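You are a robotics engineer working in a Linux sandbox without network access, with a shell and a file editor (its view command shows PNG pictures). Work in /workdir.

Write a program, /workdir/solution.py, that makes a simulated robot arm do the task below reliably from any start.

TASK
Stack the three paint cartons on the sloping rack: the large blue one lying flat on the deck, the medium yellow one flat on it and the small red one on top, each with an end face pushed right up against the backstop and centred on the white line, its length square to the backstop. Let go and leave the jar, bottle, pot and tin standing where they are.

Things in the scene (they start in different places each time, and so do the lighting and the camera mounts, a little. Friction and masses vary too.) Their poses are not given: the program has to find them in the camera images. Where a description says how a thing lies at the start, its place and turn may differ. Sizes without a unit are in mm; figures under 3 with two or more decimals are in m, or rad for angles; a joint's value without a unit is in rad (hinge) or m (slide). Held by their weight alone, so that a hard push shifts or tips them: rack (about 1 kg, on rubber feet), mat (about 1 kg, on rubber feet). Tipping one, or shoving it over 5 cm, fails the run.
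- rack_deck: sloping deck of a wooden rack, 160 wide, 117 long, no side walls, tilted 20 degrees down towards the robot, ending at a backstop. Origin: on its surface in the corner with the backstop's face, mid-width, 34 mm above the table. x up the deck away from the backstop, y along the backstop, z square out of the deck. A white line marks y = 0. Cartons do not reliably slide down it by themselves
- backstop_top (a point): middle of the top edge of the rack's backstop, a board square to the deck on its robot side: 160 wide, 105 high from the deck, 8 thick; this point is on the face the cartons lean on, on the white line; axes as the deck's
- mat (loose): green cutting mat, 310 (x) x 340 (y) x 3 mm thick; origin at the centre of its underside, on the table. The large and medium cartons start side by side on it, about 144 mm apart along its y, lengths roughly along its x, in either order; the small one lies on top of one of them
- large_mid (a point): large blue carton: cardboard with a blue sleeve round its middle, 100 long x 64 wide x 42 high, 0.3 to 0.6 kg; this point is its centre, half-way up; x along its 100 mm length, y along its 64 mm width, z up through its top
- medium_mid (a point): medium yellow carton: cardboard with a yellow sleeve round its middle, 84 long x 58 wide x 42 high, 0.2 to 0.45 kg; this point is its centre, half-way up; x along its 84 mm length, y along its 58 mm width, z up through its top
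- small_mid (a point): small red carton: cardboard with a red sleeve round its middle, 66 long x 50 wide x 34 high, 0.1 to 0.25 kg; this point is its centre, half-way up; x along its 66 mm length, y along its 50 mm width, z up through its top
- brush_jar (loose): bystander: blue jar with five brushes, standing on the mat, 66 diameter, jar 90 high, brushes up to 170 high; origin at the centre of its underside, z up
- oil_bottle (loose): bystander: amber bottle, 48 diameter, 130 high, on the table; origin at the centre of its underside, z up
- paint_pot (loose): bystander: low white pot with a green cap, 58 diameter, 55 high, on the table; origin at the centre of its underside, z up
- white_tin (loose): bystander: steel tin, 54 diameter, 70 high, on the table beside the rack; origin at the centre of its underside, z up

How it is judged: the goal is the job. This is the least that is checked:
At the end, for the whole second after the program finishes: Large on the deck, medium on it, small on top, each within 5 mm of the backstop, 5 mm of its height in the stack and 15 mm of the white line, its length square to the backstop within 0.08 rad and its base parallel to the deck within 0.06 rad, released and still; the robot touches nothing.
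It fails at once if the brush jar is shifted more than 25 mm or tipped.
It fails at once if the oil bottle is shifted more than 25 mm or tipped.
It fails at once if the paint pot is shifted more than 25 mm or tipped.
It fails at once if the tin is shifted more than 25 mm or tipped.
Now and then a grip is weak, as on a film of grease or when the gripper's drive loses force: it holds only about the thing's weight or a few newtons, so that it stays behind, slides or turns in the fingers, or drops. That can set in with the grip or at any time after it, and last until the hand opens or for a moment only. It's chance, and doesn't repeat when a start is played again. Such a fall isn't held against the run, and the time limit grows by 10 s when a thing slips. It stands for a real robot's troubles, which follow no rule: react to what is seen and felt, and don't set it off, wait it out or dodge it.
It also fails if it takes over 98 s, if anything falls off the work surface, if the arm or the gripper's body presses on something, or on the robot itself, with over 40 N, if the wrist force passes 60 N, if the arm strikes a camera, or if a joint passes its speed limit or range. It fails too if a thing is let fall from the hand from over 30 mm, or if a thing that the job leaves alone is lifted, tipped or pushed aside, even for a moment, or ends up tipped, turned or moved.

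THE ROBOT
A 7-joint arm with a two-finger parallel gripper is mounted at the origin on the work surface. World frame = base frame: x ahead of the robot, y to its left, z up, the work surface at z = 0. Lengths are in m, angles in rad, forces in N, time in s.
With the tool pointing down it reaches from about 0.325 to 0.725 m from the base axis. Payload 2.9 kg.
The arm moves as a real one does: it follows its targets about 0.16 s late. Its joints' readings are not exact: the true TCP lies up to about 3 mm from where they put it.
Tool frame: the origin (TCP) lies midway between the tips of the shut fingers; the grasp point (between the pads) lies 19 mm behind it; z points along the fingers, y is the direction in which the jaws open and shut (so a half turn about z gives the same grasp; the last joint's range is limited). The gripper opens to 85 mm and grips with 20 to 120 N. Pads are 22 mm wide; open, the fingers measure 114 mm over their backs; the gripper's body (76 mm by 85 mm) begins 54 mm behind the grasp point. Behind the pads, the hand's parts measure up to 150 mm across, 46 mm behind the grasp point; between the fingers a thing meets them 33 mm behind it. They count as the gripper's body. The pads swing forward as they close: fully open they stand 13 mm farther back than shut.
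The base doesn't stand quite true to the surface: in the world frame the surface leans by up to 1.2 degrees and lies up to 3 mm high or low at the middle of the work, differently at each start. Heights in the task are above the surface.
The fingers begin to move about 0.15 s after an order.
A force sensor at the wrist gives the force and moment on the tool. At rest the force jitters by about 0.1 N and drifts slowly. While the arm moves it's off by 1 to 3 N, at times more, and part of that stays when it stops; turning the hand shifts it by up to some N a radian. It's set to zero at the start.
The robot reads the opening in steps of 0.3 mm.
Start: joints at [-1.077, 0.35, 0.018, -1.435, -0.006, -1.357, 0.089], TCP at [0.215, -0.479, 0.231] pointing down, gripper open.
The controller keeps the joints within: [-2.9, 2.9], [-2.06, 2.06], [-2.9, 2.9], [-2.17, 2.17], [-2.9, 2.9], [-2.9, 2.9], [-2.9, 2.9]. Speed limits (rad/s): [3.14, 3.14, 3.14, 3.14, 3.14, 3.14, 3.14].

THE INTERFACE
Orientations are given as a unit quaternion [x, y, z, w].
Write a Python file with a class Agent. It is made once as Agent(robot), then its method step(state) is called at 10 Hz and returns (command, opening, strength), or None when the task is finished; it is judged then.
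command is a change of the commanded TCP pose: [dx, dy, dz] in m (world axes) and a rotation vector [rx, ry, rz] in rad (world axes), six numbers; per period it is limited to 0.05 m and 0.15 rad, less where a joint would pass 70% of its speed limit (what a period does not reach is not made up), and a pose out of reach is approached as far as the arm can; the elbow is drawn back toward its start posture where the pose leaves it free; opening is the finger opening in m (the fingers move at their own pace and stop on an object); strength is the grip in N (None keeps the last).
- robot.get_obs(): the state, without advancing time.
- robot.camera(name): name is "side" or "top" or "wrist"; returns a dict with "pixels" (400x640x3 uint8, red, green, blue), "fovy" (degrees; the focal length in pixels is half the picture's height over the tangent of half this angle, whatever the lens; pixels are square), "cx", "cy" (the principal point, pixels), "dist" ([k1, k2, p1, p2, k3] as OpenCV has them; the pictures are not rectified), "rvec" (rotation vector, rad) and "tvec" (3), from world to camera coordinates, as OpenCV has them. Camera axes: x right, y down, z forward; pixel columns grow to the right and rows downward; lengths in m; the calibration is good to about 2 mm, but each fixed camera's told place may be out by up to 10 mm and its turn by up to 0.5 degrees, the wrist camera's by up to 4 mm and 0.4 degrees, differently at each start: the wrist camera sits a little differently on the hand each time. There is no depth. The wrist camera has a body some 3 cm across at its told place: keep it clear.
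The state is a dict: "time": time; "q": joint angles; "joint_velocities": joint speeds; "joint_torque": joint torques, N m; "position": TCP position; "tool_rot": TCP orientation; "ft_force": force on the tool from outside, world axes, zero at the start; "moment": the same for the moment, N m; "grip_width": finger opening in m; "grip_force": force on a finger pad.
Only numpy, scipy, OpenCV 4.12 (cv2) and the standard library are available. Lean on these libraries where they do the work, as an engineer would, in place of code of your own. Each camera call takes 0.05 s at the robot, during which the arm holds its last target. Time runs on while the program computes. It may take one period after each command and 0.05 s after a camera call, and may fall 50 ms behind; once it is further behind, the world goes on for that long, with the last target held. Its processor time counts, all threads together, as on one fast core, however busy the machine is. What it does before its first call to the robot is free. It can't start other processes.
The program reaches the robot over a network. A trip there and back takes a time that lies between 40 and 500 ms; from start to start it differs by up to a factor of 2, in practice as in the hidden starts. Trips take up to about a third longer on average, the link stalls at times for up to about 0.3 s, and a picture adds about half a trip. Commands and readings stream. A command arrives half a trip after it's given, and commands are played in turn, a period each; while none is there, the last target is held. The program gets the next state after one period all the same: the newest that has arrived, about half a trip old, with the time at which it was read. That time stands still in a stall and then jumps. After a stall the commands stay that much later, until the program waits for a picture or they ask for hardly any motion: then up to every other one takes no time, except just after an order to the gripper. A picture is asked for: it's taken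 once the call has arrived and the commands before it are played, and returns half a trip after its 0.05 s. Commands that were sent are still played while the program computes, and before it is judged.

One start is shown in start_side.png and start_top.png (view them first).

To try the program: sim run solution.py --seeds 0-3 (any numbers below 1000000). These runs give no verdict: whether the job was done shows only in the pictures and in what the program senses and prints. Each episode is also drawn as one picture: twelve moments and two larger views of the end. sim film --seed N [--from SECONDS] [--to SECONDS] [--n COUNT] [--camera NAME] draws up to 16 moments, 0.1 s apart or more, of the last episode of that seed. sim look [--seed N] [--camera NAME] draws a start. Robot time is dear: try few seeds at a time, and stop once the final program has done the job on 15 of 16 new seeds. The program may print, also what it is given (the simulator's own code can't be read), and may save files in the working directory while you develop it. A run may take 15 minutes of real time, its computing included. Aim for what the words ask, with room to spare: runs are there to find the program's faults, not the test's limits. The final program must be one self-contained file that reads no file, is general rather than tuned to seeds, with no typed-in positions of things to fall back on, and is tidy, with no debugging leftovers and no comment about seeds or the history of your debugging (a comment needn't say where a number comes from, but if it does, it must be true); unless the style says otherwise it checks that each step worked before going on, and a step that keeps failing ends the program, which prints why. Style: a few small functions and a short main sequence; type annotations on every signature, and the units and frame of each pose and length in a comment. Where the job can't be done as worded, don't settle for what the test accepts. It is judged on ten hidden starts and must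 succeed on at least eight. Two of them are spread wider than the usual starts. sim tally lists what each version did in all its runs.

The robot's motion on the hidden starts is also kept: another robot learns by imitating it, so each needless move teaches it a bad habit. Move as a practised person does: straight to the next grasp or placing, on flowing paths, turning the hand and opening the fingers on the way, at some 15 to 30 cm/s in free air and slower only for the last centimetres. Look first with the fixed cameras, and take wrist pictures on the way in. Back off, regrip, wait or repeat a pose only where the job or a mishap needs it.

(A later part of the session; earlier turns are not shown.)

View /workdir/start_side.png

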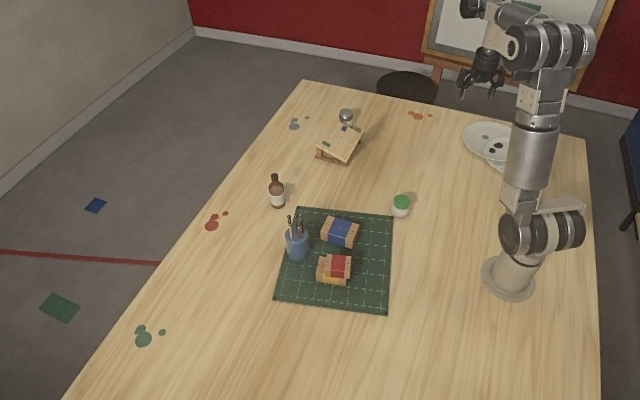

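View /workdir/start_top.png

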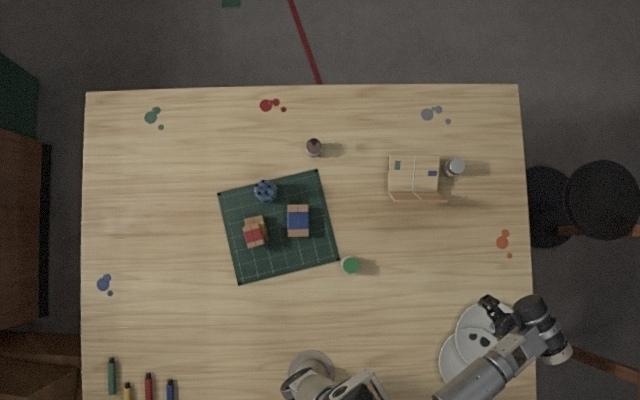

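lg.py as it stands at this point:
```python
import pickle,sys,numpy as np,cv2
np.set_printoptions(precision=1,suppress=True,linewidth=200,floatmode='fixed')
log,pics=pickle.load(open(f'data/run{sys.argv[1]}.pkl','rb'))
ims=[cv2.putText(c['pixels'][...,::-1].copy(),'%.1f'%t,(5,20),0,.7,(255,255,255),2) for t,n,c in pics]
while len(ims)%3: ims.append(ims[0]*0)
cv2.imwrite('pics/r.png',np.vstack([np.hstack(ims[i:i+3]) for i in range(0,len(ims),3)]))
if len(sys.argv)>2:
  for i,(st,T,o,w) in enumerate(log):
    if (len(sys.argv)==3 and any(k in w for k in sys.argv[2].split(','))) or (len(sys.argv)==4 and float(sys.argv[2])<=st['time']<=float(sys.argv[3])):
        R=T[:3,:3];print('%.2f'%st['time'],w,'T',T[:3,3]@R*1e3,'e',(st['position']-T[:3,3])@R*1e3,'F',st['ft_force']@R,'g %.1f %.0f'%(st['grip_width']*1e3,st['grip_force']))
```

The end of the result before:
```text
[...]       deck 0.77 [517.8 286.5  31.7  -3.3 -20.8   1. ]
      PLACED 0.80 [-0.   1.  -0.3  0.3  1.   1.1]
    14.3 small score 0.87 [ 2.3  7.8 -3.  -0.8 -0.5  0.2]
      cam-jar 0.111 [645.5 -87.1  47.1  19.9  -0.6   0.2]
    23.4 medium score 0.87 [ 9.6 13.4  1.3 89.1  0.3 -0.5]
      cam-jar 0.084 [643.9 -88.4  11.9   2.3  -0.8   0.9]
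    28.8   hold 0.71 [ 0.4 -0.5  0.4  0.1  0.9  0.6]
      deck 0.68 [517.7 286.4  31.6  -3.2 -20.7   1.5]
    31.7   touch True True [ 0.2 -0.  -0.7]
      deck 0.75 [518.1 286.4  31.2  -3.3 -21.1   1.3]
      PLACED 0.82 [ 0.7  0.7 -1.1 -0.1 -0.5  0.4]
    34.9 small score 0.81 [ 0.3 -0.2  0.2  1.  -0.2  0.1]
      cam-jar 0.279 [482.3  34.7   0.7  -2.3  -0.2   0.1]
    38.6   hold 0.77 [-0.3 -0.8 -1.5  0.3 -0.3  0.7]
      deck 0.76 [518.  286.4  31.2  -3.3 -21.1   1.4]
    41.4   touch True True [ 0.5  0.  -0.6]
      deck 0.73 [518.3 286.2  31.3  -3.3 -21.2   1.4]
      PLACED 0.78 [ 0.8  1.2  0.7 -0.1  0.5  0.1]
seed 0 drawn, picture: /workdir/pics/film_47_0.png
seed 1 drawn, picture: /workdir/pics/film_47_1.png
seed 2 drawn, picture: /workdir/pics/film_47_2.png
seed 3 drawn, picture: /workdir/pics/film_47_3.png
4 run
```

```bash
cd /workdir; cat > pk.py <<'E'
import pickle,sys,numpy as np,itertools
np.set_printoptions(precision=0,suppress=True,linewidth=200)
for k in sys.argv[1:]:
    log,_=pickle.load(open(f'data/run{k}.pkl','rb'));print('seed',k,end=': ')
    for w,g in itertools.groupby(log,lambda l:l[3]):
        g=list(g);m=max(g,key=lambda l:np.linalg.norm(l[0]['ft_force']))
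        if np.linalg.norm(m[0]['ft_force'])>12: print('%.1f'%m[0]['time'],w[9:],m[0]['ft_force']@m[1][:3,:3],end='; ')
    print()
E
python3 pk.py 0 1 2 3; python3 lg.py 0 34.3 36.3; echo;python3 lg.py 0 16 18.8; echo; python3 lg.py 1 26.2 28.6
```

View /workdir/pics/r.png

```text
seed 0: 5.8 park/move [-2.  0. 19.]; 8.0 park/touch [-2.  0. 13.]; 8.1 park/release [-3. -1. 23.]; 11.7 stack/move [-2.  6. 22.]; 18.0 stack/release [-2.  2. 27.]; 29.7 stack/release [-5.  3. 34.]; 44.5 stack/touch [ 2.  2. 18.]; 44.7 stack/release [-3.  3. 40.]; 
seed 1: 4.5 park/move [-2.  2. 24.]; 7.4 park/touch [ 1.  2. 19.]; 7.6 park/release [ 0.  5. 36.]; 16.6 stack/release [-3.  2. 27.]; 22.4 stack/move [ 3.  0. 18.]; 27.7 stack/touch [-1. -0. 16.]; 27.9 stack/release [-4.  2. 38.]; 33.5 stack/move [ 0. -0. 19.]; 38.6 stack/release [-0.  0. 18.]; 
seed 2: 12.0 stack/release [ 2.  4. 22.]; 18.2 park/move [-0.  0. 13.]; 21.7 park/release [-10.  -4.  37.]; 33.2 stack/release [-2.  6. 29.]; 44.4 stack/touch [-2.  3. 15.]; 44.7 stack/release [-5.  7. 32.]; 
seed 3: 20.2 park/release [-6.  0. 19.]; 31.7 stack/release [ 1. -2. 13.]; 41.4 stack/release [ 3. -1. 13.]; 
34.33 transfer/pick/move T [405.7 295.1  13.4] e [ 0.2  0.3 15.9] F [-0.3  0.1 -0.7] g 71.0 0
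34.43 transfer/pick/move T [405.7 295.1  13.1] e [0.2 0.4 9.1] F [-0.6 -0.2 -0.1] g 71.0 0
34.53 transfer/pick/grip T [405.7 295.1  13.1] e [0.3 0.4 4.6] F [-0.8  0.1  0.2] g 71.0 0
34.62 transfer/pick/grip T [405.7 295.1  13.1] e [0.3 0.4 2.3] F [-0.6  0.0  0.1] g 71.0 0
34.73 transfer/pick/grip T [405.7 295.1  13.1] e [0.3 0.4 1.0] F [-0.3  0.1  0.4] g 71.0 0
34.83 transfer/pick/grip T [405.7 295.1  13.1] e [0.1 0.2 0.5] F [-0.3  0.2  0.4] g 63.0 0
34.93 transfer/stack/move T [405.7 295.1  18.7] e [-0.1  0.2 -5.0] F [-1.7  0.7  4.4] g 48.7 74
35.03 transfer/stack/move T [405.7 295.1  29.9] e [  0.1   0.3 -16.3] F [-0.8  0.8  9.2] g 48.7 73
35.13 transfer/stack/move T [405.7 295.1  46.7] e [ -0.1   0.3 -33.1] F [2.0 2.0 3.3] g 48.7 72
35.23 transfer/stack/move T [405.7 295.1  69.1] e [ -2.7  -1.9 -54.8] F [-0.5  0.1 -1.4] g 49.9 5
35.33 transfer/stack/move T [405.7 295.1  97.1] e [ -2.5  -2.0 -74.3] F [-0.5 -0.5 -0.4] g 49.9 4
35.43 transfer/stack/move T [405.7 295.1 125.1] e [ -1.8  -2.2 -85.1] F [-1.3 -0.5 -0.6] g 49.0 0
35.53 transfer/search/move T [405.6 295.1 130.6] e [ -1.3  -1.3 -70.2] F [-0.3 -0.5  0.1] g 33.6 0
35.63 transfer/search/move T [405.4 294.9 141.7] e [ -0.5  -1.0 -56.4] F [-0.0  0.5 -0.6] g 17.5 0
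35.73 transfer/search/move T [405.1 294.6 158.3] e [  0.7  -0.3 -51.2] F [-0.4  0.4  1.1] g 2.7 0
35.83 transfer/search/move T [404.9 294.3 176.3] e [  0.7  -0.3 -53.7] F [-0.7  0.6  0.1] g 8.6 0
35.93 transfer/search/move T [404.8 293.8 194.3] e [  0.5  -0.4 -59.2] F [-0.8 -0.1  0.1] g 23.5 0
36.03 transfer/search/move T [404.7 293.5 206.7] e [  0.3  -0.2 -56.7] F [-0.4  0.2  0.4] g 38.3 0
36.13 transfer/search/move T [404.7 293.3 213.6] e [ -0.0   0.1 -46.6] F [-1.1 -0.4  0.2] g 53.2 0
36.23 transfer/search/move T [404.7 293.3 215.0] e [ -0.4   0.4 -31.1] F [-0.8 -0.3 -0.5] g 67.7 0

16.00 transfer/stack/move T [ 510.2  -47.9 -109.2] e [ 3.0  0.5 11.6] F [-2.2 -0.0 -4.9] g 62.4 78
16.11 transfer/stack/touch T [ 509.0  -47.9 -109.2] e [3.1 0.4 6.0] F [-2.2 -0.0 -5.0] g 62.4 78
16.21 transfer/stack/touch T [ 507.8  -47.9 -109.2] e [3.5 0.4 2.8] F [-2.2 -0.3 -5.3] g 62.4 78
16.31 transfer/stack/touch T [ 506.6  -47.9 -109.2] e [4.2 0.4 1.2] F [-2.1 -0.3 -4.9] g 62.4 78
16.40 transfer/stack/touch T [ 505.4  -47.9 -109.2] e [4.5 0.4 0.6] F [-2.4 -0.4 -4.6] g 62.4 78
16.51 transfer/stack/touch T [ 504.2  -47.9 -109.2] e [ 4.2  0.4 -0.1] F [-2.0  0.2 -5.0] g 62.4 78
16.61 transfer/stack/touch T [ 503.0  -47.9 -109.2] e [ 3.8  0.4 -0.7] F [-2.1  0.1 -5.1] g 62.4 78
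16.70 transfer/stack/touch T [ 501.8  -47.9 -109.2] e [ 4.0  0.4 -1.2] F [-1.8 -0.1 -4.8] g 62.4 78
16.81 transfer/stack/touch T [ 505.3  -47.9 -109.2] e [ 0.5  0.4 -1.4] F [ 1.2 -0.1 -4.4] g 62.4 78
16.91 transfer/stack/touch T [ 505.3  -47.9 -110.4] e [0.2 0.4 0.2] F [ 2.4 -0.5 -6.6] g 62.4 78
17.01 transfer/stack/touch T [ 505.3  -47.9 -111.6] e [-0.2  0.4  1.8] F [ 2.6 -0.8 -6.8] g 62.4 78
17.11 transfer/stack/touch T [ 505.3  -47.9 -112.8] e [-0.1  0.4  3.1] F [ 2.5 -0.4 -5.7] g 62.4 78
17.21 transfer/stack/touch T [ 505.3  -47.8 -114.0] e [-0.1  0.3  4.2] F [ 3.6 -0.2 -4.9] g 62.4 78
17.31 transfer/stack/touch T [ 505.3  -47.8 -115.2] e [-0.0  0.4  5.3] F [ 3.5 -0.5 -4.0] g 62.4 78
17.41 transfer/stack/touch T [ 505.3  -47.8 -115.5] e [0.0 0.4 5.5] F [ 3.9 -0.7 -3.2] g 62.4 78
17.51 transfer/stack/touch T [ 505.3  -47.8 -116.3] e [0.1 0.4 5.5] F [ 3.4 -0.6 -3.1] g 62.4 78
17.61 transfer/stack/touch T [ 505.3  -47.8 -117.5] e [0.2 0.5 4.9] F [ 3.0  0.1 -3.3] g 62.4 78
17.71 transfer/stack/touch T [ 505.3  -47.9 -113.8] e [0.4 0.6 0.5] F [ 2.3  0.2 10.1] g 62.4 80
17.81 transfer/stack/release T [ 505.3  -47.9 -113.8] e [0.5 0.6 0.4] F [-0.3  1.4 21.1] g 62.4 81
17.91 transfer/stack/release T [ 505.3  -47.9 -113.8] e [0.5 0.6 0.3] F [-1.7  1.8 27.0] g 62.4 81
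18.01 transfer/stack/release T [ 505.3  -47.9 -113.8] e [0.5 0.6 0.3] F [-1.7  2.3 27.2] g 62.4 81
18.11 transfer/stack/release T [ 505.3  -47.9 -113.8] e [-0.3  0.5 -0.6] F [-0.4  0.5 -0.0] g 65.9 0
18.21 transfer/stack/move T [ 505.4  -47.9 -108.2] e [-1.0  0.2 -6.2] F [-2.5 -0.7 -1.8] g 79.6 0
18.30 transfer/stack/move T [505.7 -48.1 -97.0] e [ -1.0   0.8 -17.4] F [-1.5 -0.1 -1.1] g 84.9 0
18.41 transfer/stack/move T [506.2 -48.4 -80.2] e [ -1.3   0.8 -34.1] F [-1.8 -0.1 -0.8] g 84.9 0
18.51 transfer/stack/move T [506.8 -48.7 -57.8] e [ -1.4   1.1 -53.9] F [-0.6 -0.2 -0.6] g 84.9 0
18.61 transfer/stack/move T [507.6 -49.2 -29.8] e [ -1.8   1.8 -73.8] F [-0.9  0.5 -0.7] g 84.9 0
18.71 transfer/stack/move T [508.3 -49.6  -3.7] e [ -2.6   1.9 -86.4] F [-0.2  0.1 -0.4] g 84.9 0

26.20 transfer/stack/move T [ 542.7   22.4 -242.5] e [11.4 -0.4 26.5] F [-1.6  0.6 -3.5] g 56.7 75
26.29 transfer/stack/move T [ 541.2   22.5 -244.8] e [ 7.8 -0.3 18.4] F [-2.1  0.2 -3.6] g 56.7 75
26.40 transfer/stack/move T [ 540.6   22.5 -245.8] e [ 2.9 -0.2 10.5] F [-2.6  0.1 -3.3] g 56.7 75
26.50 transfer/stack/touch T [ 539.4   22.5 -245.5] e [1.7 0.2 5.1] F [ 1.1  0.3 -3.4] g 56.7 75
26.60 transfer/stack/touch T [ 538.3   22.5 -245.2] e [2.1 0.4 1.8] F [ 1.0  0.5 -3.0] g 56.7 75
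26.69 transfer/stack/touch T [ 537.1   22.5 -244.8] e [ 2.8  0.2 -0.0] F [ 0.8  0.2 -2.5] g 56.7 75
26.80 transfer/stack/touch T [ 536.0   22.5 -244.5] e [ 3.8  0.2 -0.8] F [ 1.5 -0.1 -2.5] g 56.7 75
26.80 transfer/stack/touch T [ 534.8   22.5 -244.2] e [ 5.0  0.2 -1.1] F [ 1.5 -0.1 -2.5] g 56.7 75
26.99 transfer/stack/touch T [ 539.0   22.5 -245.4] e [0.7 0.1 0.5] F [ 3.9  0.1 -4.7] g 56.7 75
27.09 transfer/stack/touch T [ 538.7   22.5 -246.5] e [0.9 0.1 1.8] F [ 4.1  0.2 -5.4] g 56.7 75
27.20 transfer/stack/touch T [ 538.3   22.5 -247.7] e [1.1 0.0 3.2] F [ 4.2  0.2 -5.6] g 56.7 75
27.30 transfer/stack/touch T [ 538.0   22.6 -248.8] e [ 1.1 -0.0  4.4] F [ 3.5  0.4 -4.5] g 56.7 75
27.40 transfer/stack/touch T [ 537.7   22.6 -250.0] e [ 2.1 -0.0  4.9] F [ 1.8  0.8 -2.8] g 56.7 76
27.50 transfer/stack/touch T [ 537.4   22.6 -251.1] e [ 2.1 -0.2  5.0] F [ 1.5  0.3 -2.6] g 56.7 76
27.60 transfer/stack/touch T [ 537.0   22.6 -252.2] e [ 2.2 -0.3  5.1] F [0.8 0.6 2.9] g 56.7 76
27.70 transfer/stack/touch T [ 538.3   22.5 -247.9] e [ 0.7 -0.1  0.3] F [-1.0 -0.3 15.6] g 56.7 77
27.80 transfer/stack/release T [ 538.3   22.5 -247.9] e [ 0.6 -0.2 -0.1] F [-3.1  0.6 28.0] g 56.7 79
27.88 transfer/stack/release T [ 538.3   22.5 -247.9] e [ 0.5 -0.1 -0.3] F [-4.4  1.5 38.5] g 56.7 80
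27.99 transfer/stack/release T [ 538.3   22.5 -247.9] e [ 1.1 -0.1 -0.7] F [-2.3  0.5 28.3] g 56.7 79
28.10 transfer/stack/release T [ 538.3   22.5 -247.9] e [ 1.2 -0.1 -0.4] F [-0.5 -0.4 17.9] g 56.7 78
28.20 transfer/stack/release T [ 538.3   22.5 -247.9] e [ 0.0  0.0 -0.7] F [-0.4  0.5  0.0] g 63.6 0
28.30 transfer/stack/move T [ 539.9   22.4 -242.5] e [-1.5  0.8 -5.6] F [ 0.5 -0.0  0.4] g 77.5 0
28.35 transfer/stack/move T [ 543.1   22.2 -231.8] e [ -4.6   1.6 -16.2] F [0.6 0.1 0.2] g 79.0 0
28.50 transfer/stack/move T [ 548.0   21.9 -215.7] e [ -9.4   1.5 -32.2] F [0.7 0.0 0.4] g 79.0 0
28.59 transfer/stack/move T [ 554.4   21.4 -194.3] e [-16.0   1.5 -53.3] F [0.7 0.1 0.7] g 79.0 0
```

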